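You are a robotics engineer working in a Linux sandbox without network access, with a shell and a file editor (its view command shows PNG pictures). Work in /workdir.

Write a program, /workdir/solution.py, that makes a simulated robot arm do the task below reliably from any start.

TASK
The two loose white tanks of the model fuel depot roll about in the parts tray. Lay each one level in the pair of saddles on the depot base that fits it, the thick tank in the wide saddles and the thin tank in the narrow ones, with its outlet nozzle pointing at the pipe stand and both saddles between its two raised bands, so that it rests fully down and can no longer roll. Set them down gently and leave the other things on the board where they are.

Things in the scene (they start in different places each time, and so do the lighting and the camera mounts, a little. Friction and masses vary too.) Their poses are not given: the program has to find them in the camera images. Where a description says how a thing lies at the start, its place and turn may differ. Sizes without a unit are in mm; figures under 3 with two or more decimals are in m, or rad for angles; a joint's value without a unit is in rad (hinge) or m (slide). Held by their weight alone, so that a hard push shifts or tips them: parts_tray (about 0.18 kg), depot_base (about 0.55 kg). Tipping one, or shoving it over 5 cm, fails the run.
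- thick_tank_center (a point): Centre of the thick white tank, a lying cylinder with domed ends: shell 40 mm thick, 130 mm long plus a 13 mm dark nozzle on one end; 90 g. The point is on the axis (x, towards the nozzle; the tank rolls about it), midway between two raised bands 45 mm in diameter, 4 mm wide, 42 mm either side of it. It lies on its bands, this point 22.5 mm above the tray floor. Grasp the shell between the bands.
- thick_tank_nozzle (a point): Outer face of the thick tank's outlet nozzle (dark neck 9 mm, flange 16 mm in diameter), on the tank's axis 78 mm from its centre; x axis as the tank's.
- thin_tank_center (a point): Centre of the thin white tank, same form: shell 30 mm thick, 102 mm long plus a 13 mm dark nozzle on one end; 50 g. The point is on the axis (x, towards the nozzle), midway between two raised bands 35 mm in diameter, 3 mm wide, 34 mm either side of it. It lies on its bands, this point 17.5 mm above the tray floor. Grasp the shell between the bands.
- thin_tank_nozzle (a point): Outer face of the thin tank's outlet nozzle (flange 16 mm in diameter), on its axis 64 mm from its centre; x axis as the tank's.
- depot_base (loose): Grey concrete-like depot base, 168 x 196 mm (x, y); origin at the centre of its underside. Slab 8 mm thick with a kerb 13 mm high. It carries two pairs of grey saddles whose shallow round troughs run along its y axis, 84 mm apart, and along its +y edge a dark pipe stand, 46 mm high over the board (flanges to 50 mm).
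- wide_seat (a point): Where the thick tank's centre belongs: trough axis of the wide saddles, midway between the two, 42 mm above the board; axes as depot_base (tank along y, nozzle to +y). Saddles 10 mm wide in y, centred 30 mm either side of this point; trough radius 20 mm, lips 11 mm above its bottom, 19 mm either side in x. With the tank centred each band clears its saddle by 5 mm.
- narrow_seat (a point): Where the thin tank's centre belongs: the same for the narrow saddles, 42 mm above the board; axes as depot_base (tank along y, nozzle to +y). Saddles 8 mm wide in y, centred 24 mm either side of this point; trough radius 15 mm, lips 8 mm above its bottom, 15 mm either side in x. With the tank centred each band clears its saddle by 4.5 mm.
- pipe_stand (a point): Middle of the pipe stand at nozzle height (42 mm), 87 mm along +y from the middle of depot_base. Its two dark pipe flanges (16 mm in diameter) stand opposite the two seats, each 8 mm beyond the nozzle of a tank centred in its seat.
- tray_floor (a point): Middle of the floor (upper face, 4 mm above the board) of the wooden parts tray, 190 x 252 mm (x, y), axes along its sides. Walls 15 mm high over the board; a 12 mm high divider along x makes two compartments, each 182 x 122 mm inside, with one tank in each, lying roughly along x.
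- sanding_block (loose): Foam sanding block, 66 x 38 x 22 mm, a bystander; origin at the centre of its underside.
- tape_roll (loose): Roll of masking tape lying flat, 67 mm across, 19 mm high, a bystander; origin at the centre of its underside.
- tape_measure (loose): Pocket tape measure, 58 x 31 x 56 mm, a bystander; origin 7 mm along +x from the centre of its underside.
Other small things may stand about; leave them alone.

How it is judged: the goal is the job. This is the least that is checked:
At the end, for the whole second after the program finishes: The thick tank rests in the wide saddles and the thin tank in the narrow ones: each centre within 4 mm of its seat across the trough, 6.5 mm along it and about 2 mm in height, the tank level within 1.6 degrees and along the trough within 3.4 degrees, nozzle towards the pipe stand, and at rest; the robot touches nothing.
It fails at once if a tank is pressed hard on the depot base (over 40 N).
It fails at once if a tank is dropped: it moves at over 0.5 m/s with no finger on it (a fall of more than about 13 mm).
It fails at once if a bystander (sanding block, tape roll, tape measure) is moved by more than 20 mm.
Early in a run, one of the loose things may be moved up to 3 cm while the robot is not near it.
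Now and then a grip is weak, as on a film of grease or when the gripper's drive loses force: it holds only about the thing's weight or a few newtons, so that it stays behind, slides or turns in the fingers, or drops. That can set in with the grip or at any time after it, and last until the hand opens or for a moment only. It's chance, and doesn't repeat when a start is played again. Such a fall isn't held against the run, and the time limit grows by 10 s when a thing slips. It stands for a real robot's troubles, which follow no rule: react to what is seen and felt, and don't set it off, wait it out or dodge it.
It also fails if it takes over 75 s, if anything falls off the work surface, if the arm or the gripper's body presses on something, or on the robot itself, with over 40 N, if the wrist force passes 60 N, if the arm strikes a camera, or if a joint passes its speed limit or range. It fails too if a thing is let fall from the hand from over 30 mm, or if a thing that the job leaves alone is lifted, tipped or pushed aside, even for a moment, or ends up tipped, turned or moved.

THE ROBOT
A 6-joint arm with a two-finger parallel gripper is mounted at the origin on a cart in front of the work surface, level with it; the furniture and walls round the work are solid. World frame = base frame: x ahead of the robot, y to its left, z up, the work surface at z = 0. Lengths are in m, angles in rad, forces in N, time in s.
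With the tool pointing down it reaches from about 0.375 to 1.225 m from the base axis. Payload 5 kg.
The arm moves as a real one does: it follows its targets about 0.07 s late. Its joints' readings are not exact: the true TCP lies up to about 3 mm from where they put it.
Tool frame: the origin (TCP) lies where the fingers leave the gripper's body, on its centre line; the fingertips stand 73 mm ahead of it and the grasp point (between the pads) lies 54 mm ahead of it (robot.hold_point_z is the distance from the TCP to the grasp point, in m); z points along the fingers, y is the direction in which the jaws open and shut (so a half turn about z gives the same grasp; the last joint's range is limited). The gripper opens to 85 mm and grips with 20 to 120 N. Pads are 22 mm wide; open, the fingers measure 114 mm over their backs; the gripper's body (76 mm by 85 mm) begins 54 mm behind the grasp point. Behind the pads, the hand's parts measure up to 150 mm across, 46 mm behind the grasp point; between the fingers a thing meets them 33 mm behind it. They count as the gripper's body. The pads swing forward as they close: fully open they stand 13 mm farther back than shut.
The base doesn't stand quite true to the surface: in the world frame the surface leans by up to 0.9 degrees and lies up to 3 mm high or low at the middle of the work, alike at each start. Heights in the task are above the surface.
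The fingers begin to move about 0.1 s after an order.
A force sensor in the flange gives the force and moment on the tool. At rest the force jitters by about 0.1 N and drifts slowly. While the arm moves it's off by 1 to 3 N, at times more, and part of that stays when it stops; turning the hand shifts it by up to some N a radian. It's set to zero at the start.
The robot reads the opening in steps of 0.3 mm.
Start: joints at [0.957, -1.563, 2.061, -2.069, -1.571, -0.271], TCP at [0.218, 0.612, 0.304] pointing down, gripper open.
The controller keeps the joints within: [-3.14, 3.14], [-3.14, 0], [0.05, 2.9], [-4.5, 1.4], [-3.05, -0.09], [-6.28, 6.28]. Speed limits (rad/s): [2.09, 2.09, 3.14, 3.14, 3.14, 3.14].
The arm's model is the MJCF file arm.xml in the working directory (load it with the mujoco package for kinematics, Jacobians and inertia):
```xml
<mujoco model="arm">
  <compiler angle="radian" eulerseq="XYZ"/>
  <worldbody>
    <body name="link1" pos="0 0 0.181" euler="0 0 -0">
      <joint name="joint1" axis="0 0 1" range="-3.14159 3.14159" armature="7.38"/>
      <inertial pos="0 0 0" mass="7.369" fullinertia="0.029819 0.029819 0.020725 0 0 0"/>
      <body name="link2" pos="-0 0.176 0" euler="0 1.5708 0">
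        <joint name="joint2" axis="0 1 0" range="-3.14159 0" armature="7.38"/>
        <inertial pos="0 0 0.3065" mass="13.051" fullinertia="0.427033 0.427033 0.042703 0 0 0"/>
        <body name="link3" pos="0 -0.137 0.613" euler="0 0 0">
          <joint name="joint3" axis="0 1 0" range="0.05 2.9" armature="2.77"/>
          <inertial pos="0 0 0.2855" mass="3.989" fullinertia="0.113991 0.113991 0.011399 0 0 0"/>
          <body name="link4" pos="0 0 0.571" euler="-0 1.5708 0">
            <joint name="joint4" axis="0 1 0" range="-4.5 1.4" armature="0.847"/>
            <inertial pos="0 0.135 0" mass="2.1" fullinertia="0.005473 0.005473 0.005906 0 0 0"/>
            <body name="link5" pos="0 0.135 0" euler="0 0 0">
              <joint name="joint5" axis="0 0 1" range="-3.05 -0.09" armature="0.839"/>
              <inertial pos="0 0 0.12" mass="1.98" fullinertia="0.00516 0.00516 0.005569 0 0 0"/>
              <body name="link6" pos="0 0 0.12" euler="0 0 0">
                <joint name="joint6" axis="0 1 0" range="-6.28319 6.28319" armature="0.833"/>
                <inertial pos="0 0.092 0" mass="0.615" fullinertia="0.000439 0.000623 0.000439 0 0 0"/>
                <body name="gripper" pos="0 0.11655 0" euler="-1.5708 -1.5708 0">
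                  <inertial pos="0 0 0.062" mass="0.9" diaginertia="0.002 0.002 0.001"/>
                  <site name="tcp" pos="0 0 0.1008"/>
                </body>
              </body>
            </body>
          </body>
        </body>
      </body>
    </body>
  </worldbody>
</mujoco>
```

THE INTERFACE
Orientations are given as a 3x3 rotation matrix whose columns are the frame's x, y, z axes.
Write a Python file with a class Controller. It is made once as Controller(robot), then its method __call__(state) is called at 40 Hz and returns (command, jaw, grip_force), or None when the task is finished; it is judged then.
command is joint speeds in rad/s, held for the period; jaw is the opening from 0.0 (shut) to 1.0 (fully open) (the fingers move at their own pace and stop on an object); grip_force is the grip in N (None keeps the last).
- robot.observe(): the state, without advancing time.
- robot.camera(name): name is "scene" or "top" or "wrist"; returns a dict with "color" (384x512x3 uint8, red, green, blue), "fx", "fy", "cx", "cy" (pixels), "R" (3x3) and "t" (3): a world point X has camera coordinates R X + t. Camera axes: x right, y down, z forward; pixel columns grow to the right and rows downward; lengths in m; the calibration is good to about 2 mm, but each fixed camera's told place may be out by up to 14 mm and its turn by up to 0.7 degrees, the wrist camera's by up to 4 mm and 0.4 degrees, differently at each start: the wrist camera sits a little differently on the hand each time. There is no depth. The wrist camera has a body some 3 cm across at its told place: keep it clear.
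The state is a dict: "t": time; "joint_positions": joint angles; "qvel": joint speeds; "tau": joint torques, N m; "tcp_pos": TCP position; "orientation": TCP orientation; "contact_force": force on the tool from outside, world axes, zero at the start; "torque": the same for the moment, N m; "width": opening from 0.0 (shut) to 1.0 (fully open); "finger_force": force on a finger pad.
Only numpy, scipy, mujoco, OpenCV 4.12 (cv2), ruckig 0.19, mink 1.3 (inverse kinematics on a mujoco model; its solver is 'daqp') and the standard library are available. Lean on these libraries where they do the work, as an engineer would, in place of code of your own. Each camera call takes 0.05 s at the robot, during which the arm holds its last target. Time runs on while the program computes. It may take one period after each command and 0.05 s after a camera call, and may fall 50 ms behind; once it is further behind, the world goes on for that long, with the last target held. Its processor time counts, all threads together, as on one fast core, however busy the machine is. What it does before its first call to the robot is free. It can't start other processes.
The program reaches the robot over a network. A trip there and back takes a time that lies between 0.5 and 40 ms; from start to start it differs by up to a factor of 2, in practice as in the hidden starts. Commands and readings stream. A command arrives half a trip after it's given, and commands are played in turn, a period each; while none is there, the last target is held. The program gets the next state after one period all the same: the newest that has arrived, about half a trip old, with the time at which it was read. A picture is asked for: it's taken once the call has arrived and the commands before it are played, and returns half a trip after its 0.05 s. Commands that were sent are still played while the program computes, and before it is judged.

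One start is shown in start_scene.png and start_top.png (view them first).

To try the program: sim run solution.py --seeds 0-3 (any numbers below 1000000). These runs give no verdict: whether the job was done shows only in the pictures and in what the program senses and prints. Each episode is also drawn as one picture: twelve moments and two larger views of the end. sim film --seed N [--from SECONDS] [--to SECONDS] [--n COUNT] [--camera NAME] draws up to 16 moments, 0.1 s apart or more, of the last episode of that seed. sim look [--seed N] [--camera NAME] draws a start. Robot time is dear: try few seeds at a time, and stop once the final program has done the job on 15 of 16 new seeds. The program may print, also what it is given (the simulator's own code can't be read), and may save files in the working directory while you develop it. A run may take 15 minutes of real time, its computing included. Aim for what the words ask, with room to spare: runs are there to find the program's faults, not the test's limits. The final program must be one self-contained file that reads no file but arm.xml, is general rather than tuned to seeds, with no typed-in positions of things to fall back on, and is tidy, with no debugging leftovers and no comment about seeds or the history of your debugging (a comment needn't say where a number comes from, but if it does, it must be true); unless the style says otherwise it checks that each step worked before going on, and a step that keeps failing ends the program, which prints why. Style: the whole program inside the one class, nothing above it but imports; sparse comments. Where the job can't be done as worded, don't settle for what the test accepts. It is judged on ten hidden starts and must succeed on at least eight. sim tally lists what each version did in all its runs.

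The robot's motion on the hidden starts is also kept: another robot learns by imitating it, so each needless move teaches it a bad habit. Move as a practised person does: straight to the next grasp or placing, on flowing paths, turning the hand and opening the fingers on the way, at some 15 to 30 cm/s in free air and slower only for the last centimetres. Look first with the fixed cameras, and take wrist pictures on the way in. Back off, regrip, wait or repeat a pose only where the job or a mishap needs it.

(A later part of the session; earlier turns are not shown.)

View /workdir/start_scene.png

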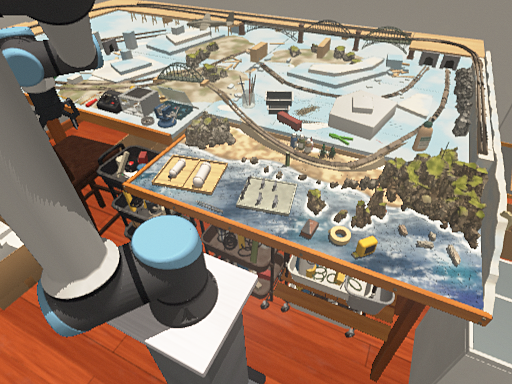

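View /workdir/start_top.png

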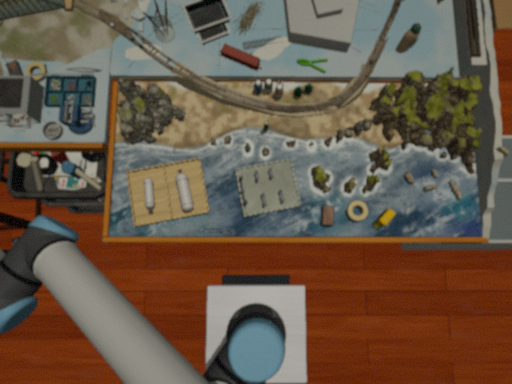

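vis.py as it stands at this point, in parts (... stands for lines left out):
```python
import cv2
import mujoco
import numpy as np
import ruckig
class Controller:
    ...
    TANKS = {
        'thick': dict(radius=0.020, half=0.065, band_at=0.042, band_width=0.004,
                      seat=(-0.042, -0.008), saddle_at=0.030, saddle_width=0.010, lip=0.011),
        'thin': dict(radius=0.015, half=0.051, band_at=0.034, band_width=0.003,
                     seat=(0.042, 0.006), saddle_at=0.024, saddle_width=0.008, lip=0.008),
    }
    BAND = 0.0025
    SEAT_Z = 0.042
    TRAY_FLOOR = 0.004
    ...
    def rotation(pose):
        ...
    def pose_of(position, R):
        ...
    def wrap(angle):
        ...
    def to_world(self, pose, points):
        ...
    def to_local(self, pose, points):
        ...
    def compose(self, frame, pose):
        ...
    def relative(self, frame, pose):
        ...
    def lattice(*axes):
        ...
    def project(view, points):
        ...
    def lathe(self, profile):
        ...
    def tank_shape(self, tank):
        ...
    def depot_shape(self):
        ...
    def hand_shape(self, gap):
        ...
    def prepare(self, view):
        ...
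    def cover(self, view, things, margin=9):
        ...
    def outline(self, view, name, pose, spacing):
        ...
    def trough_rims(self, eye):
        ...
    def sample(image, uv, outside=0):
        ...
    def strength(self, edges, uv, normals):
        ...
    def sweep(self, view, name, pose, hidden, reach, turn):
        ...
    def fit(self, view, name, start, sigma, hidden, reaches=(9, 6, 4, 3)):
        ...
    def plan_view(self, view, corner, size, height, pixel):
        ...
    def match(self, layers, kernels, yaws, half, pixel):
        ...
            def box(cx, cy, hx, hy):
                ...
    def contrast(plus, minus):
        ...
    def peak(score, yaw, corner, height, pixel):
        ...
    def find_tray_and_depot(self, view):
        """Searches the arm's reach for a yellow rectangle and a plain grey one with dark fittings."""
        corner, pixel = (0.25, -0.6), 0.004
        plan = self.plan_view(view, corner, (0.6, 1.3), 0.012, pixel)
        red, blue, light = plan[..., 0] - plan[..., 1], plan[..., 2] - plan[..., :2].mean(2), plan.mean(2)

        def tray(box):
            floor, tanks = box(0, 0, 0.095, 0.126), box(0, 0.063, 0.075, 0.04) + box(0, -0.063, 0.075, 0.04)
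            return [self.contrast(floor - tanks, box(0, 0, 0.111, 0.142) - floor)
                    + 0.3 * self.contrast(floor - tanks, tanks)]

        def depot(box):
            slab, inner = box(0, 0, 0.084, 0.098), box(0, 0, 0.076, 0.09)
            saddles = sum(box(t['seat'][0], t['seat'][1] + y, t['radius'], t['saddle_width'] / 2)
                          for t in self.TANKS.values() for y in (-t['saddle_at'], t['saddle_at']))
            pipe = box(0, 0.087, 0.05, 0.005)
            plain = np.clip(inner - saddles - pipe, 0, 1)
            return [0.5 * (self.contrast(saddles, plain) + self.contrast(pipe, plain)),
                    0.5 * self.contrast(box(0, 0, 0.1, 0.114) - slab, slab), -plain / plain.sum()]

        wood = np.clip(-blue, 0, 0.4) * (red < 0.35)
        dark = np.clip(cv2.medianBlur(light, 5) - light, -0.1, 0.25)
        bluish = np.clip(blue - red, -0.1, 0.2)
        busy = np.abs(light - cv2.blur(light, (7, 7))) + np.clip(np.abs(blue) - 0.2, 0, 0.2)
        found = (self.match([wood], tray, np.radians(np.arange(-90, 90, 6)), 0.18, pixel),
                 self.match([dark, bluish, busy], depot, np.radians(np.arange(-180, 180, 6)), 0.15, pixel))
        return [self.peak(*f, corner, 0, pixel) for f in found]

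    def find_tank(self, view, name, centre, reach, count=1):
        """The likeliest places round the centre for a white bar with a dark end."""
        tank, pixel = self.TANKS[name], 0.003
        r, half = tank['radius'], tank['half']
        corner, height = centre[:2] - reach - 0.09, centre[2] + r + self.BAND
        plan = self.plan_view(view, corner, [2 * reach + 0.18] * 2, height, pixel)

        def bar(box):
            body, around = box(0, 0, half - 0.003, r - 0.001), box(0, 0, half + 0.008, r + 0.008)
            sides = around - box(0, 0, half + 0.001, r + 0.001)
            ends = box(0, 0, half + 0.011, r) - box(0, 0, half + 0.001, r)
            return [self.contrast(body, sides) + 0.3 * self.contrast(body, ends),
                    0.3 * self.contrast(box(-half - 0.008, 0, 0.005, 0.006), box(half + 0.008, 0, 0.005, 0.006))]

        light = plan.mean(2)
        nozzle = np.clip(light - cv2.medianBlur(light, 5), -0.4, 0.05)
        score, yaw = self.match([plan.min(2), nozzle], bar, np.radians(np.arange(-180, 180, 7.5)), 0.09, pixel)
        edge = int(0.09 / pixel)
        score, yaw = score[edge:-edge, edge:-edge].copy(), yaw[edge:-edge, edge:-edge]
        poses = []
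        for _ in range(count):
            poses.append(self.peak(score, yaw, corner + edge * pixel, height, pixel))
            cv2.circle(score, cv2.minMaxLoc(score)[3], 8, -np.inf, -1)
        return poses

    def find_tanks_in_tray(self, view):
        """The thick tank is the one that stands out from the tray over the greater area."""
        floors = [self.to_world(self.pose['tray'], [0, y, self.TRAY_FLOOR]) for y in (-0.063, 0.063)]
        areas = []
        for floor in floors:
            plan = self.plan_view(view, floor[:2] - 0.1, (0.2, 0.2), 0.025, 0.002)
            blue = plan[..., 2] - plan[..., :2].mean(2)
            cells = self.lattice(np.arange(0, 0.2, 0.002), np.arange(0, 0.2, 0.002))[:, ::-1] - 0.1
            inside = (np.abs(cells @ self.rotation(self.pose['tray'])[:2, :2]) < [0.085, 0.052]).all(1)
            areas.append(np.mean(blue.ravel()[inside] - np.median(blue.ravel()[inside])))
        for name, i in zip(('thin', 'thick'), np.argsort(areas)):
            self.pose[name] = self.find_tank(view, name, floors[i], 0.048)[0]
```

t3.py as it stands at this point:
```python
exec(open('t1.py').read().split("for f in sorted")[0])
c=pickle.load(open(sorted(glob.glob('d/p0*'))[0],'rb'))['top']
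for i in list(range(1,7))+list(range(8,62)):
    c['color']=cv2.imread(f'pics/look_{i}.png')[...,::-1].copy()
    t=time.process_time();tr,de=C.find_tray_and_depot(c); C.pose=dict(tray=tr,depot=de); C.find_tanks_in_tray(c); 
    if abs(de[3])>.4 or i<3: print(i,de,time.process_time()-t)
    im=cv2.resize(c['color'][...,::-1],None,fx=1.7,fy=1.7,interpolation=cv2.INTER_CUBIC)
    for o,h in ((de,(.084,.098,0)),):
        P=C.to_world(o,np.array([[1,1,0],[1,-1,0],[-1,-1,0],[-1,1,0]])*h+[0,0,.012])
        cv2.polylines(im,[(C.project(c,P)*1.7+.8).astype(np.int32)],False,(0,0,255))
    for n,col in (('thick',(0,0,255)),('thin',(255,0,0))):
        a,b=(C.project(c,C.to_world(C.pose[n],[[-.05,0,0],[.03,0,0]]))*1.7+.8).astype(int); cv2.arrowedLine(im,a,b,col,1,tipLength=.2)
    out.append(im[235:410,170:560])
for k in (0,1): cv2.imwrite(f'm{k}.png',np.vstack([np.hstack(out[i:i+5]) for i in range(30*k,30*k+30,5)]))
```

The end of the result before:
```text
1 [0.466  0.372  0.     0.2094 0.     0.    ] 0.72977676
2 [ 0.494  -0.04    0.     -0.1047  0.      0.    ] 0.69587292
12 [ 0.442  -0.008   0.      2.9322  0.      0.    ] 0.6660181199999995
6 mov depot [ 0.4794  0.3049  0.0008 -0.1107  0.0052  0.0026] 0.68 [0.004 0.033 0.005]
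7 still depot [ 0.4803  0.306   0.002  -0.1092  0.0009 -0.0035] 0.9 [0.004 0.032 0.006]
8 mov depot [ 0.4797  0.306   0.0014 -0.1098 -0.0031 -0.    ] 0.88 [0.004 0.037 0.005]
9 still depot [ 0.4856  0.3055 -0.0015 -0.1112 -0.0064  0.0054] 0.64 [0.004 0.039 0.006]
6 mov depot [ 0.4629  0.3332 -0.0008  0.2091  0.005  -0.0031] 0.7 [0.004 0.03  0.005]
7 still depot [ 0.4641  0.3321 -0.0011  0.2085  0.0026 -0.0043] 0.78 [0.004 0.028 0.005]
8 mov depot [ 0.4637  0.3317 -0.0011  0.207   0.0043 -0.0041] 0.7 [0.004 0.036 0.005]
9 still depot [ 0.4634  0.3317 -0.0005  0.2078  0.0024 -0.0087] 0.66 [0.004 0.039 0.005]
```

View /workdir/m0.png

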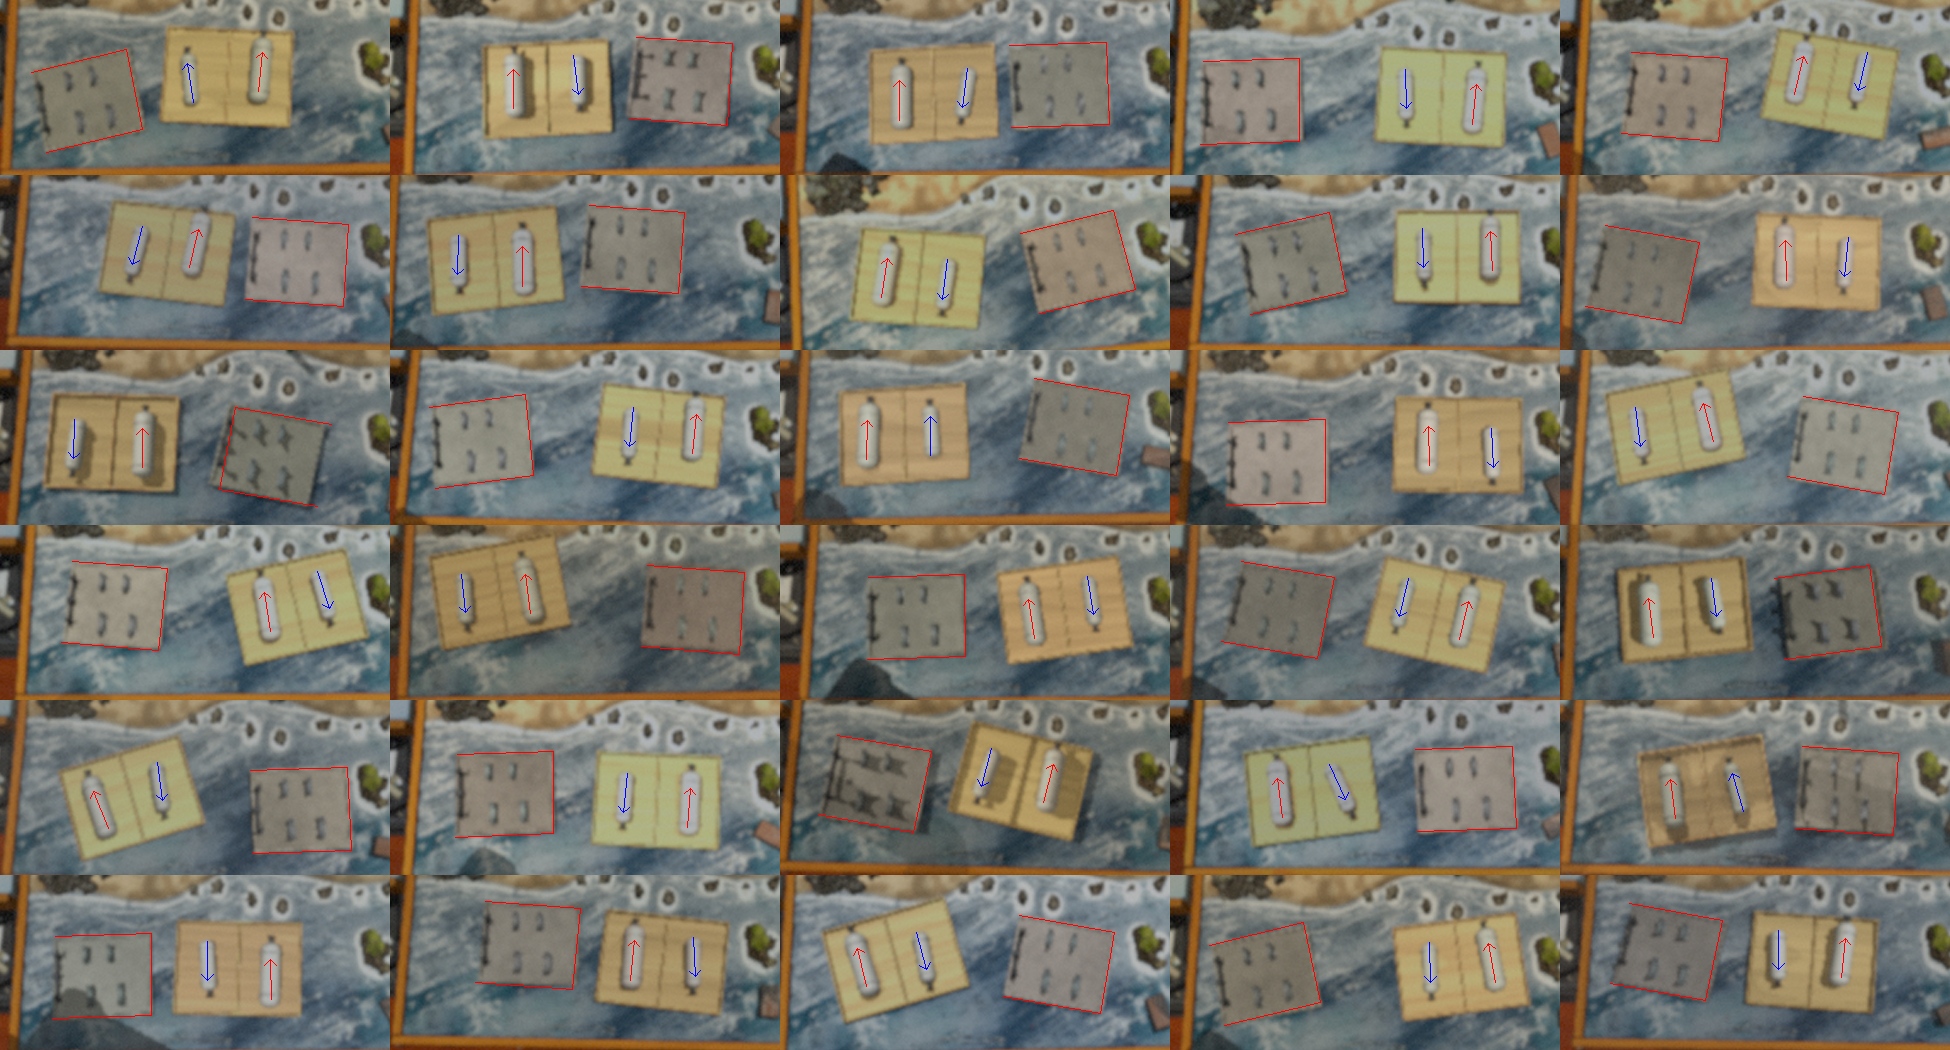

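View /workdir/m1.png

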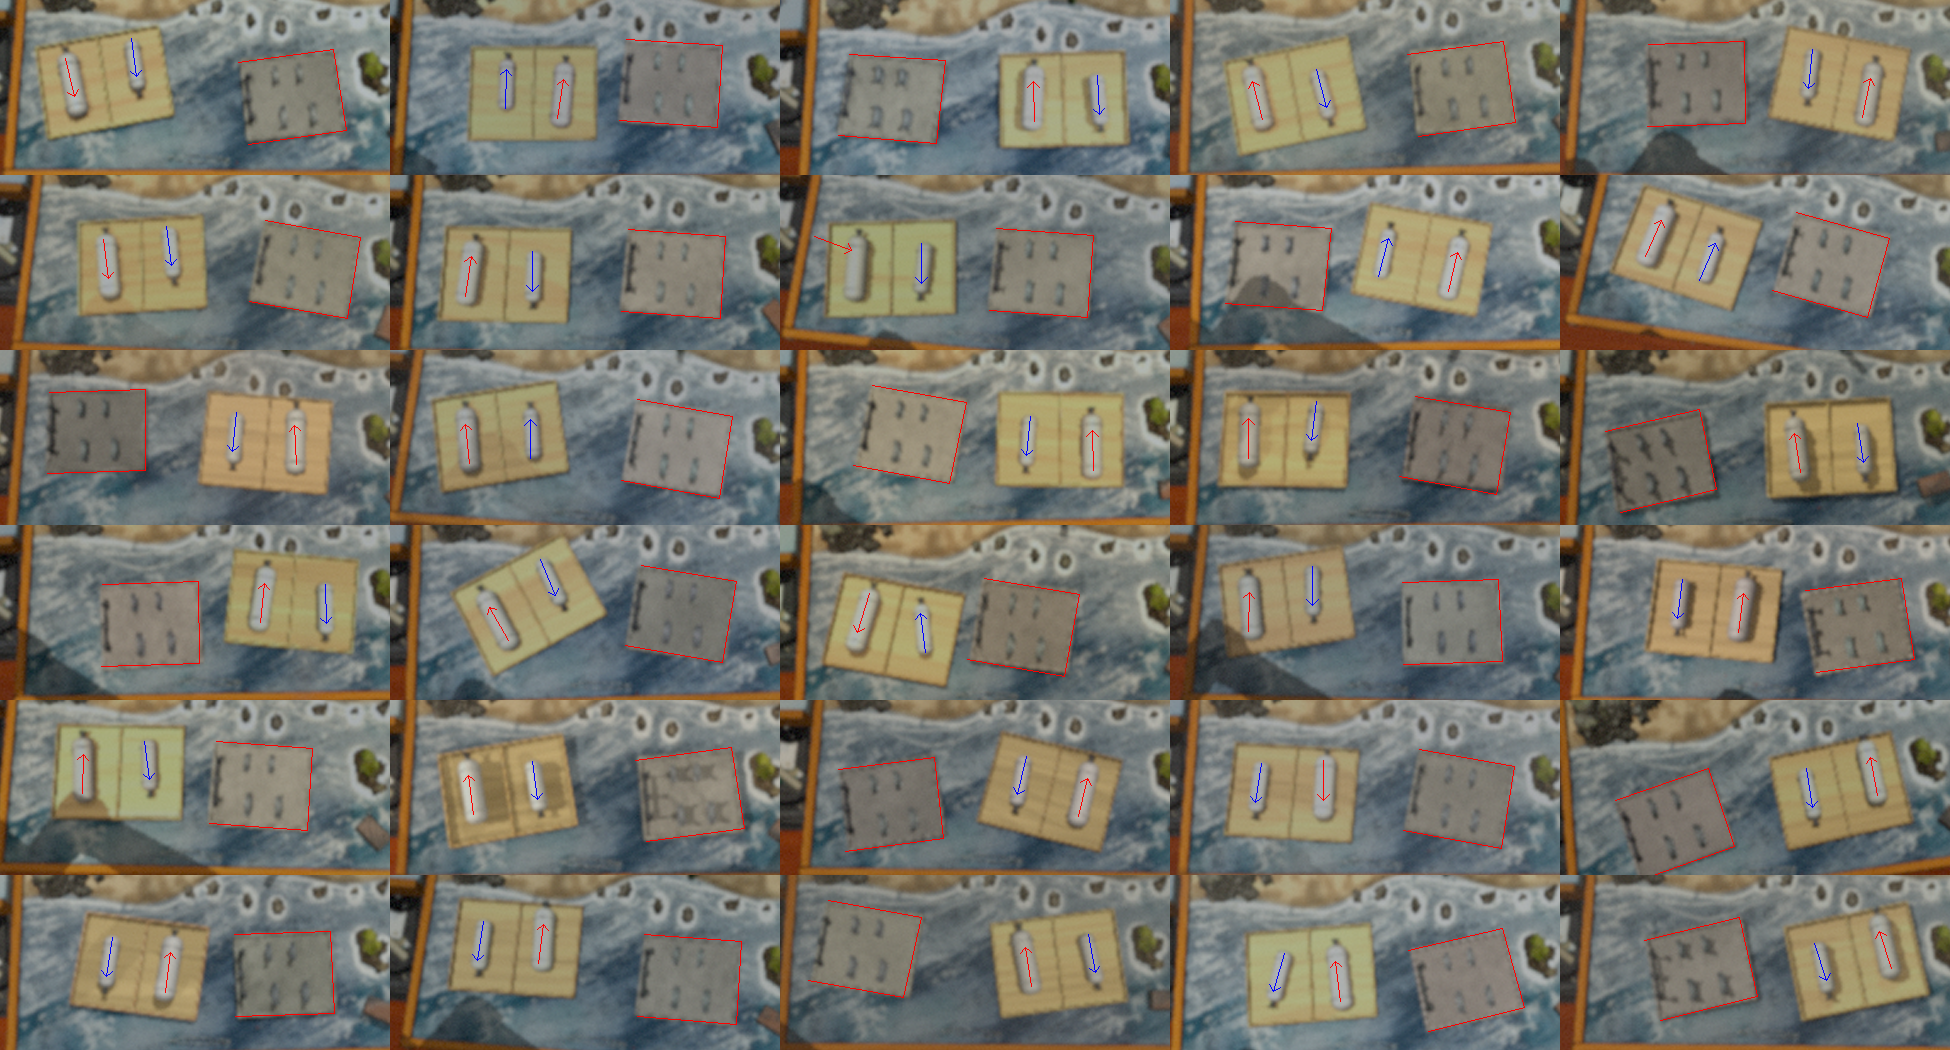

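```bash
cd /workdir; python - <<'E'
s=open('vis.py').read()
s=s.replace("dark = np.clip(cv2.medianBlur(light, 5) - light, -0.1, 0.25)","dark = np.clip(cv2.medianBlur((light * 45).astype(np.uint8), 9) / 45 - light, -0.05, 0.4)")
s=s.replace("def find_tank(self, view, name, centre, reach, count=1):","def find_tank(self, view, name, centre, reach, yaws, count=1):")
s=s.replace("""        light = plan.mean(2)
        nozzle = np.clip(light - cv2.medianBlur(light, 5), -0.4, 0.05)
        score, yaw = self.match([plan.min(2), nozzle], bar, np.radians(np.arange(-180, 180, 7.5)), 0.09, pixel)""","""        score, yaw = self.match([plan.min(2), plan[..., 0]], bar, np.r_[yaws, yaws + np.pi], 0.09, pixel)""")
s=s.replace("0.3 * self.contrast(box(-half - 0.008, 0, 0.005, 0.006), box(half + 0.008, 0, 0.005, 0.006))","0.1 * self.contrast(box(-half - 0.007, 0, 0.004, 0.006), box(half + 0.007, 0, 0.004, 0.006))")
s=s.replace("floors[i], 0.048)[0]","floors[i], 0.045, self.pose['tray'][3] + np.arange(-6, 7) * 0.1)[0]")
open('vis.py','w').write(s)
E
python t3.py
```

View /workdir/m0.png

View /workdir/m1.png

```text
1 [0.466  0.372  0.     0.2094 0.     0.    ] 0.588647249
2 [ 0.494  -0.04    0.     -0.1047  0.      0.    ] 0.5545848
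12 [ 0.442  -0.008   0.      2.9322  0.      0.    ] 0.5292247999999997
24 [ 0.27    0.696   0.     -1.5708  0.      0.    ] 0.5695720099999999
```

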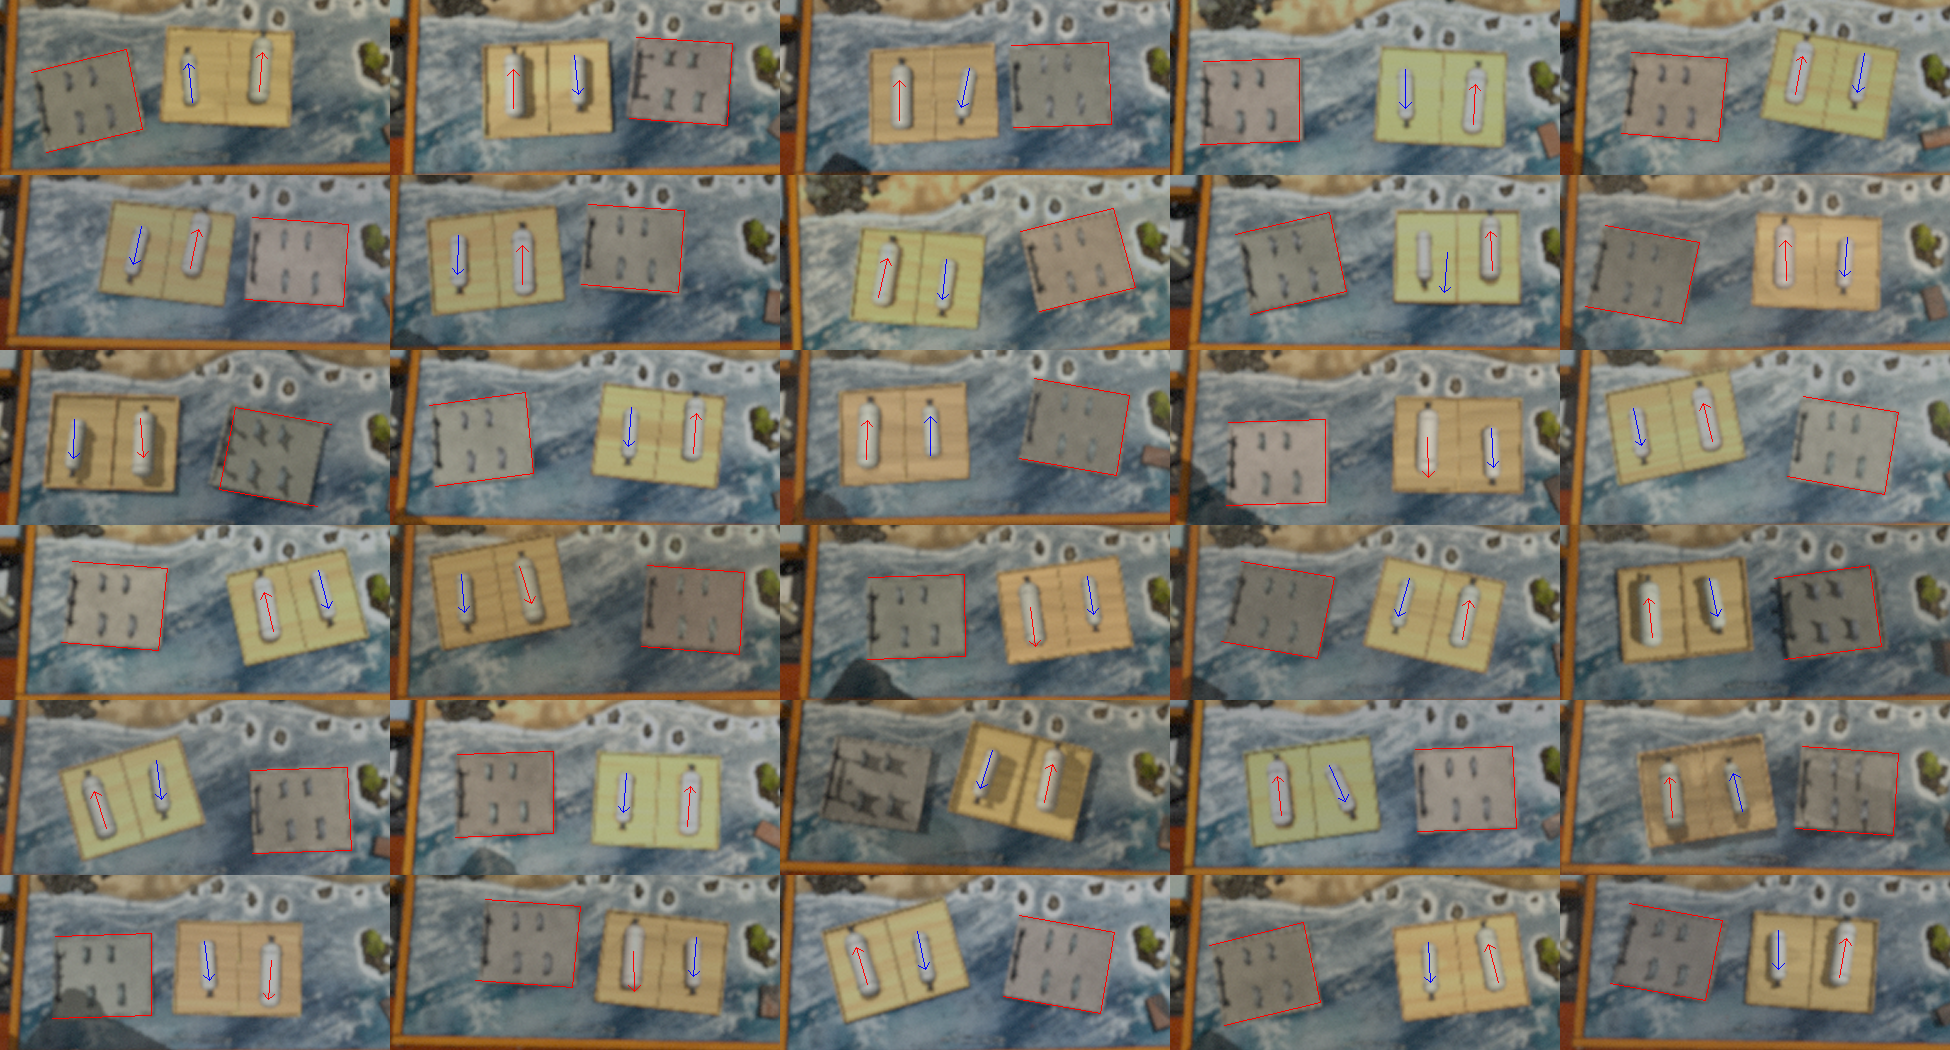

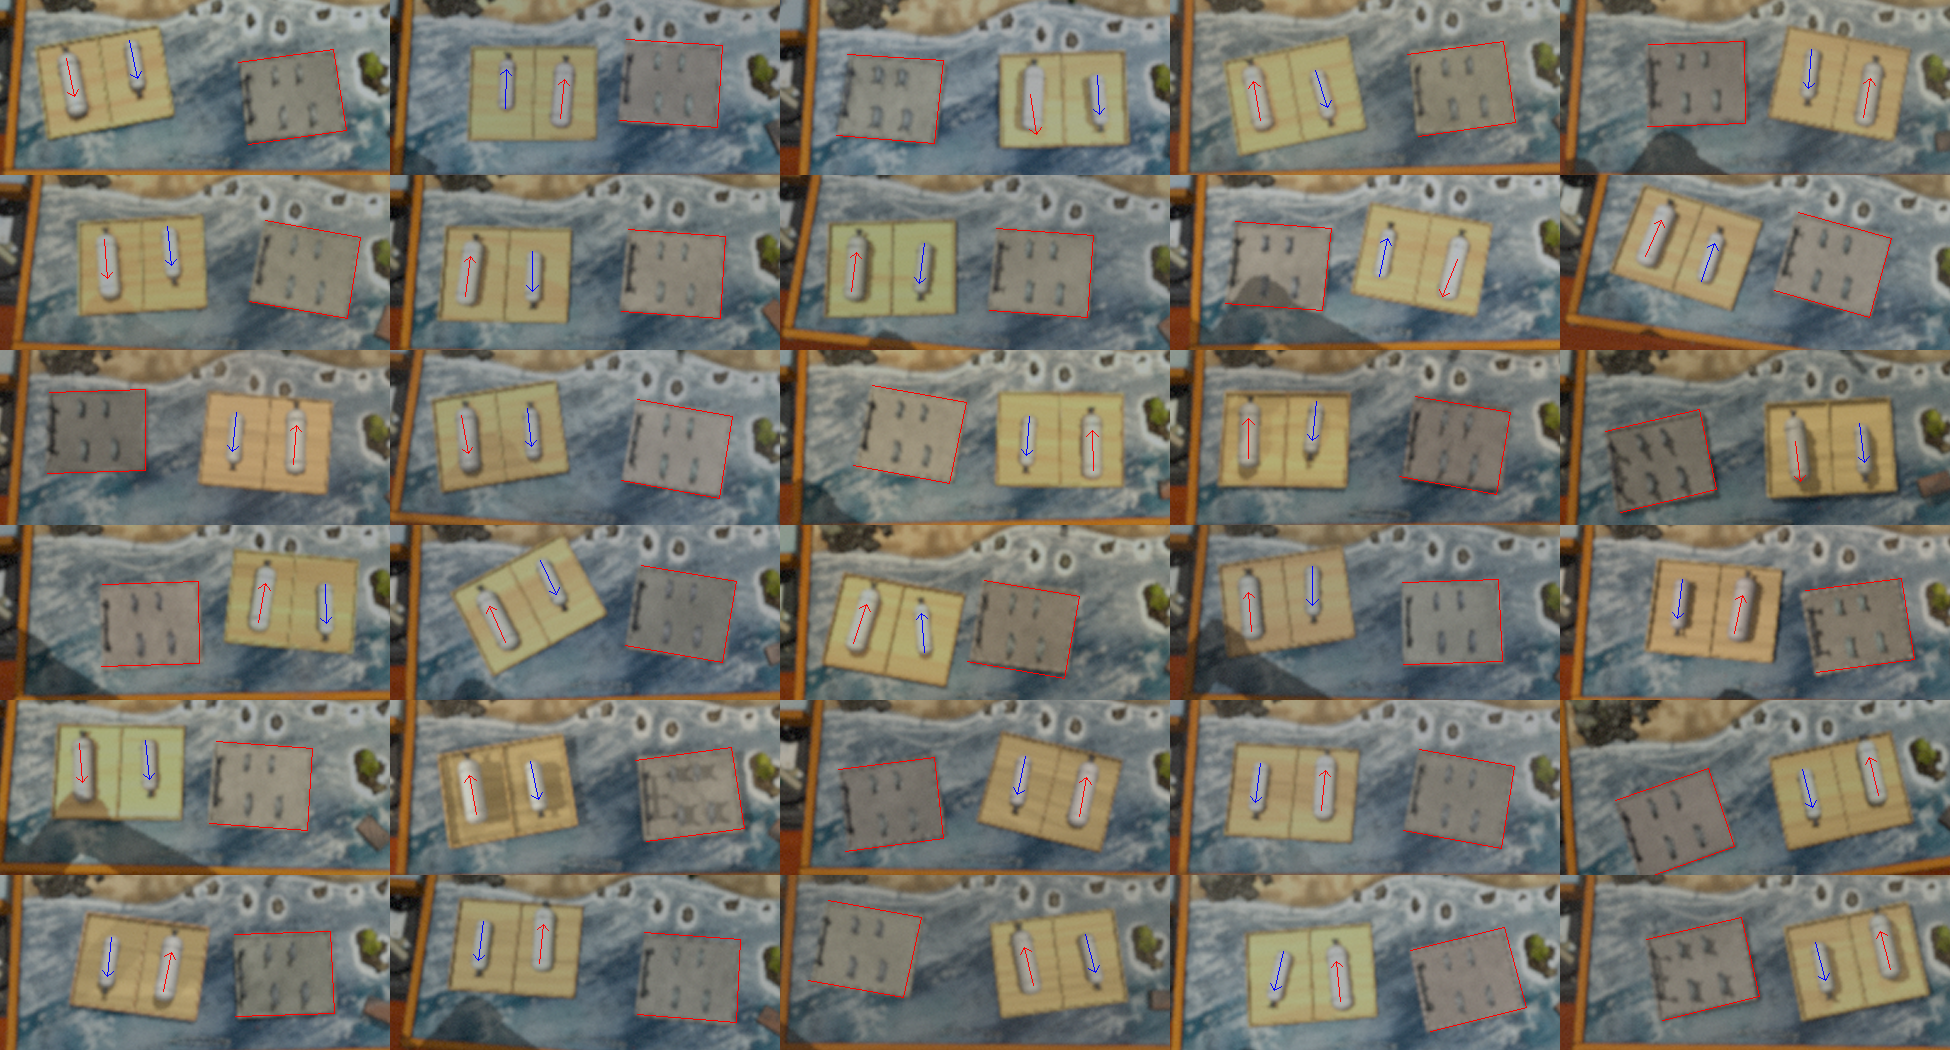

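```bash
cd /workdir; python - <<'E'
s=open('vis.py').read()
s=s.replace("dark = np.clip(cv2.medianBlur((light * 45).astype(np.uint8), 9) / 45 - light, -0.05, 0.4)","dark = np.clip(cv2.medianBlur(light, 5) - light, -0.1, 0.25) + 2 * np.clip(blue - cv2.medianBlur(blue, 5), -0.06, 0.06)")
a=s.index("            return [self.contrast(body, sides)"); b=s.index("    def find_tanks_in_tray")
s=s[:a]+'''            return [self.contrast(body, sides) + 0.3 * self.contrast(body, ends)]

        score, yaw = self.match([plan.min(2)], bar, yaws, 0.09, pixel)
        edge = int(0.09 / pixel)
        score, yaw = score[edge:-edge, edge:-edge].copy(), yaw[edge:-edge, edge:-edge]
        poses = []
        for _ in range(count):
            pose = self.peak(score, yaw, corner + edge * pixel, height, pixel)
            poses.append(max(pose, pose + [0, 0, 0, np.pi, 0, 0], key=lambda p: self.nozzle_contrast(view, name, p)))
            cv2.circle(score, cv2.minMaxLoc(score)[3], 8, -np.inf, -1)
        return poses

    def nozzle_contrast(self, view, name, pose):
        """How much darker than both its flanks the picture is where the nozzle should be."""
        cells = self.lattice(self.TANKS[name]['half'] + np.linspace(0, 0.016, 9), np.linspace(-0.018, 0.018, 19), [0])
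        uv = self.project(view, self.to_world(pose, cells)).reshape(9, 19, 2)
        red = np.log(self.sample(view['color'][..., 0].astype(np.float32), uv) + 4)
        return np.maximum((np.minimum(red[:, :7], red[:, 12:]) - red[:, 6:13]).max(1), 0).mean()

'''+s[b:]
open('vis.py','w').write(s)
E
cat >> t3.py <<'E'
E
sed -i "s/^    if abs(de\[3\])>.4 or i<3/    print(i,[(round(C.wrap(C.pose[n][3]),1),round(C.nozzle_contrast(c,n,C.pose[n]),2),round(C.nozzle_contrast(c,n,C.pose[n]+[0,0,0,np.pi,0,0]),2)) for n in C.TANKS])\n&/" t3.py
python t3.py | sed 's/np.float[0-9]*//g'; python -c "
import cv2,numpy as np
cv2.imwrite('m.png',np.vstack([cv2.imread('m0.png'),cv2.imread('m1.png')]))"
```

View /workdir/m.png

```text
1 [((-0.1), (0.41), (0.07)), ((0.1), (0.4), (0.1))]
1 [0.47   0.372  0.     0.2094 0.     0.    ] 0.5476610099999999
2 [((0.1), (0.33), (0.0)), ((-3.0), (0.34), (0.0))]
2 [ 0.494  -0.04    0.     -0.1047  0.      0.    ] 0.5187872499999999
3 [((0.0), (0.43), (0.0)), ((2.9), (0.54), (0.02))]
4 [((-0.1), (0.36), (0.03)), ((3.1), (0.46), (0.01))]
5 [((-0.2), (0.33), (0.01)), ((2.9), (0.42), (0.01))]
6 [((-0.2), (0.26), (0.05)), ((2.9), (0.42), (0.01))]
8 [((0.0), (0.47), (0.02)), ((-3.1), (0.51), (0.02))]
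9 [((-0.1), (0.18), (0.01)), ((2.9), (0.36), (0.02))]
10 [((-0.1), (0.3), (0.09)), ((-3.1), (0.49), (0.01))]
11 [((-0.0), (0.38), (0.01)), ((3.0), (0.36), (0.01))]
12 [((-0.0), (0.38), (0.01)), ((3.0), (0.25), (0.01))]
13 [((-0.1), (0.34), (0.05)), ((3.0), (0.48), (0.01))]
14 [((0.0), (0.39), (0.05)), ((0.1), (0.41), (0.05))]
15 [((-0.1), (0.4), (0.01)), ((-3.1), (0.42), (0.04))]
16 [((0.2), (0.3), (0.04)), ((-3.0), (0.44), (0.01))]
17 [((0.1), (0.47), (0.07)), ((-2.9), (0.52), (0.01))]
18 [((0.2), (0.38), (0.05)), ((-3.0), (0.46), (0.01))]
19 [((-3.0), (0.06), (0.0)), ((-3.0), (0.46), (0.01))]
20 [((-0.3), (0.38), (0.06)), ((2.8), (0.42), (0.01))]
21 [((0.1), (0.08), (0.02)), ((-2.9), (0.29), (0.0))]
22 [((0.3), (0.29), (0.03)), ((-2.9), (0.41), (0.01))]
23 [((-0.1), (0.37), (0.03)), ((3.0), (0.39), (0.01))]
24 [((-0.2), (0.34), (0.0)), ((2.8), (0.41), (0.04))]
25 [((0.1), (0.34), (0.04)), ((-2.7), (0.43), (0.01))]
26 [((0.1), (0.2), (0.03)), ((0.2), (0.31), (0.02))]
27 [((-0.0), (0.41), (0.02)), ((3.1), (0.47), (0.02))]
28 [((-0.1), (0.39), (0.03)), ((3.1), (0.5), (0.02))]
29 [((0.3), (0.46), (0.08)), ((-2.9), (0.51), (0.01))]
30 [((0.2), (0.38), (0.02)), ((-3.1), (0.43), (0.02))]
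31 [((-0.2), (0.21), (0.0)), ((3.1), (0.41), (0.01))]
32 [((0.2), (0.34), (0.12)), ((-2.9), (0.41), (0.04))]
33 [((-0.1), (0.41), (0.02)), ((0.0), (0.4), (0.06))]
34 [((-0.1), (0.31), (0.02)), ((-3.0), (0.31), (0.02))]
35 [((0.2), (0.34), (0.04)), ((-2.8), (0.39), (0.01))]
36 [((-0.2), (0.38), (0.02)), ((3.0), (0.43), (0.02))]
37 [((0.1), (0.34), (0.07)), ((-3.0), (0.38), (0.02))]
38 [((-0.1), (0.36), (0.0)), ((3.1), (0.47), (0.01))]
39 [((0.0), (0.31), (0.01)), ((3.0), (0.42), (0.02))]
40 [((-0.3), (0.4), (0.01)), ((-0.2), (0.43), (0.02))]
41 [((-0.4), (0.39), (0.0)), ((-0.3), (0.41), (0.01))]
42 [((-0.1), (0.39), (0.08)), ((3.0), (0.45), (0.02))]
43 [((0.1), (0.36), (0.1)), ((0.1), (0.31), (0.13))]
44 [((0.0), (0.4), (0.02)), ((3.0), (0.45), (0.01))]
45 [((0.0), (0.42), (0.03)), ((3.0), (0.32), (0.03))]
46 [((-3.1), (0.01), (0.0)), ((-3.0), (0.27), (0.01))]
47 [((-0.2), (0.39), (0.03)), ((3.1), (0.48), (0.02))]
48 [((0.5), (0.37), (0.09)), ((-2.7), (0.6), (0.02))]
49 [((-0.2), (0.25), (0.05)), ((0.1), (0.34), (0.1))]
50 [((0.1), (0.41), (0.02)), ((-3.1), (0.53), (0.02))]
51 [((-0.2), (0.23), (0.01)), ((3.0), (0.25), (0.03))]
52 [((0.1), (0.18), (0.07)), ((-3.1), (0.43), (0.01))]
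53 [((0.2), (0.38), (0.0)), ((-2.9), (0.37), (0.01))]
54 [((-0.2), (0.41), (0.08)), ((2.9), (0.55), (0.01))]
55 [((-0.0), (0.2), (0.05)), ((3.0), (0.42), (0.01))]
56 [((0.2), (0.22), (0.06)), ((-2.9), (0.49), (0.01))]
57 [((-0.2), (0.37), (0.04)), ((3.0), (0.39), (0.01))]
58 [((-0.1), (0.38), (0.01)), ((3.0), (0.46), (0.01))]
59 [((0.2), (0.47), (0.01)), ((-2.9), (0.36), (0.02))]
60 [((0.1), (0.29), (0.03)), ((2.9), (0.38), (0.01))]
61 [((0.2), (0.26), (0.06)), ((-2.9), (0.31), (0.01))]
```

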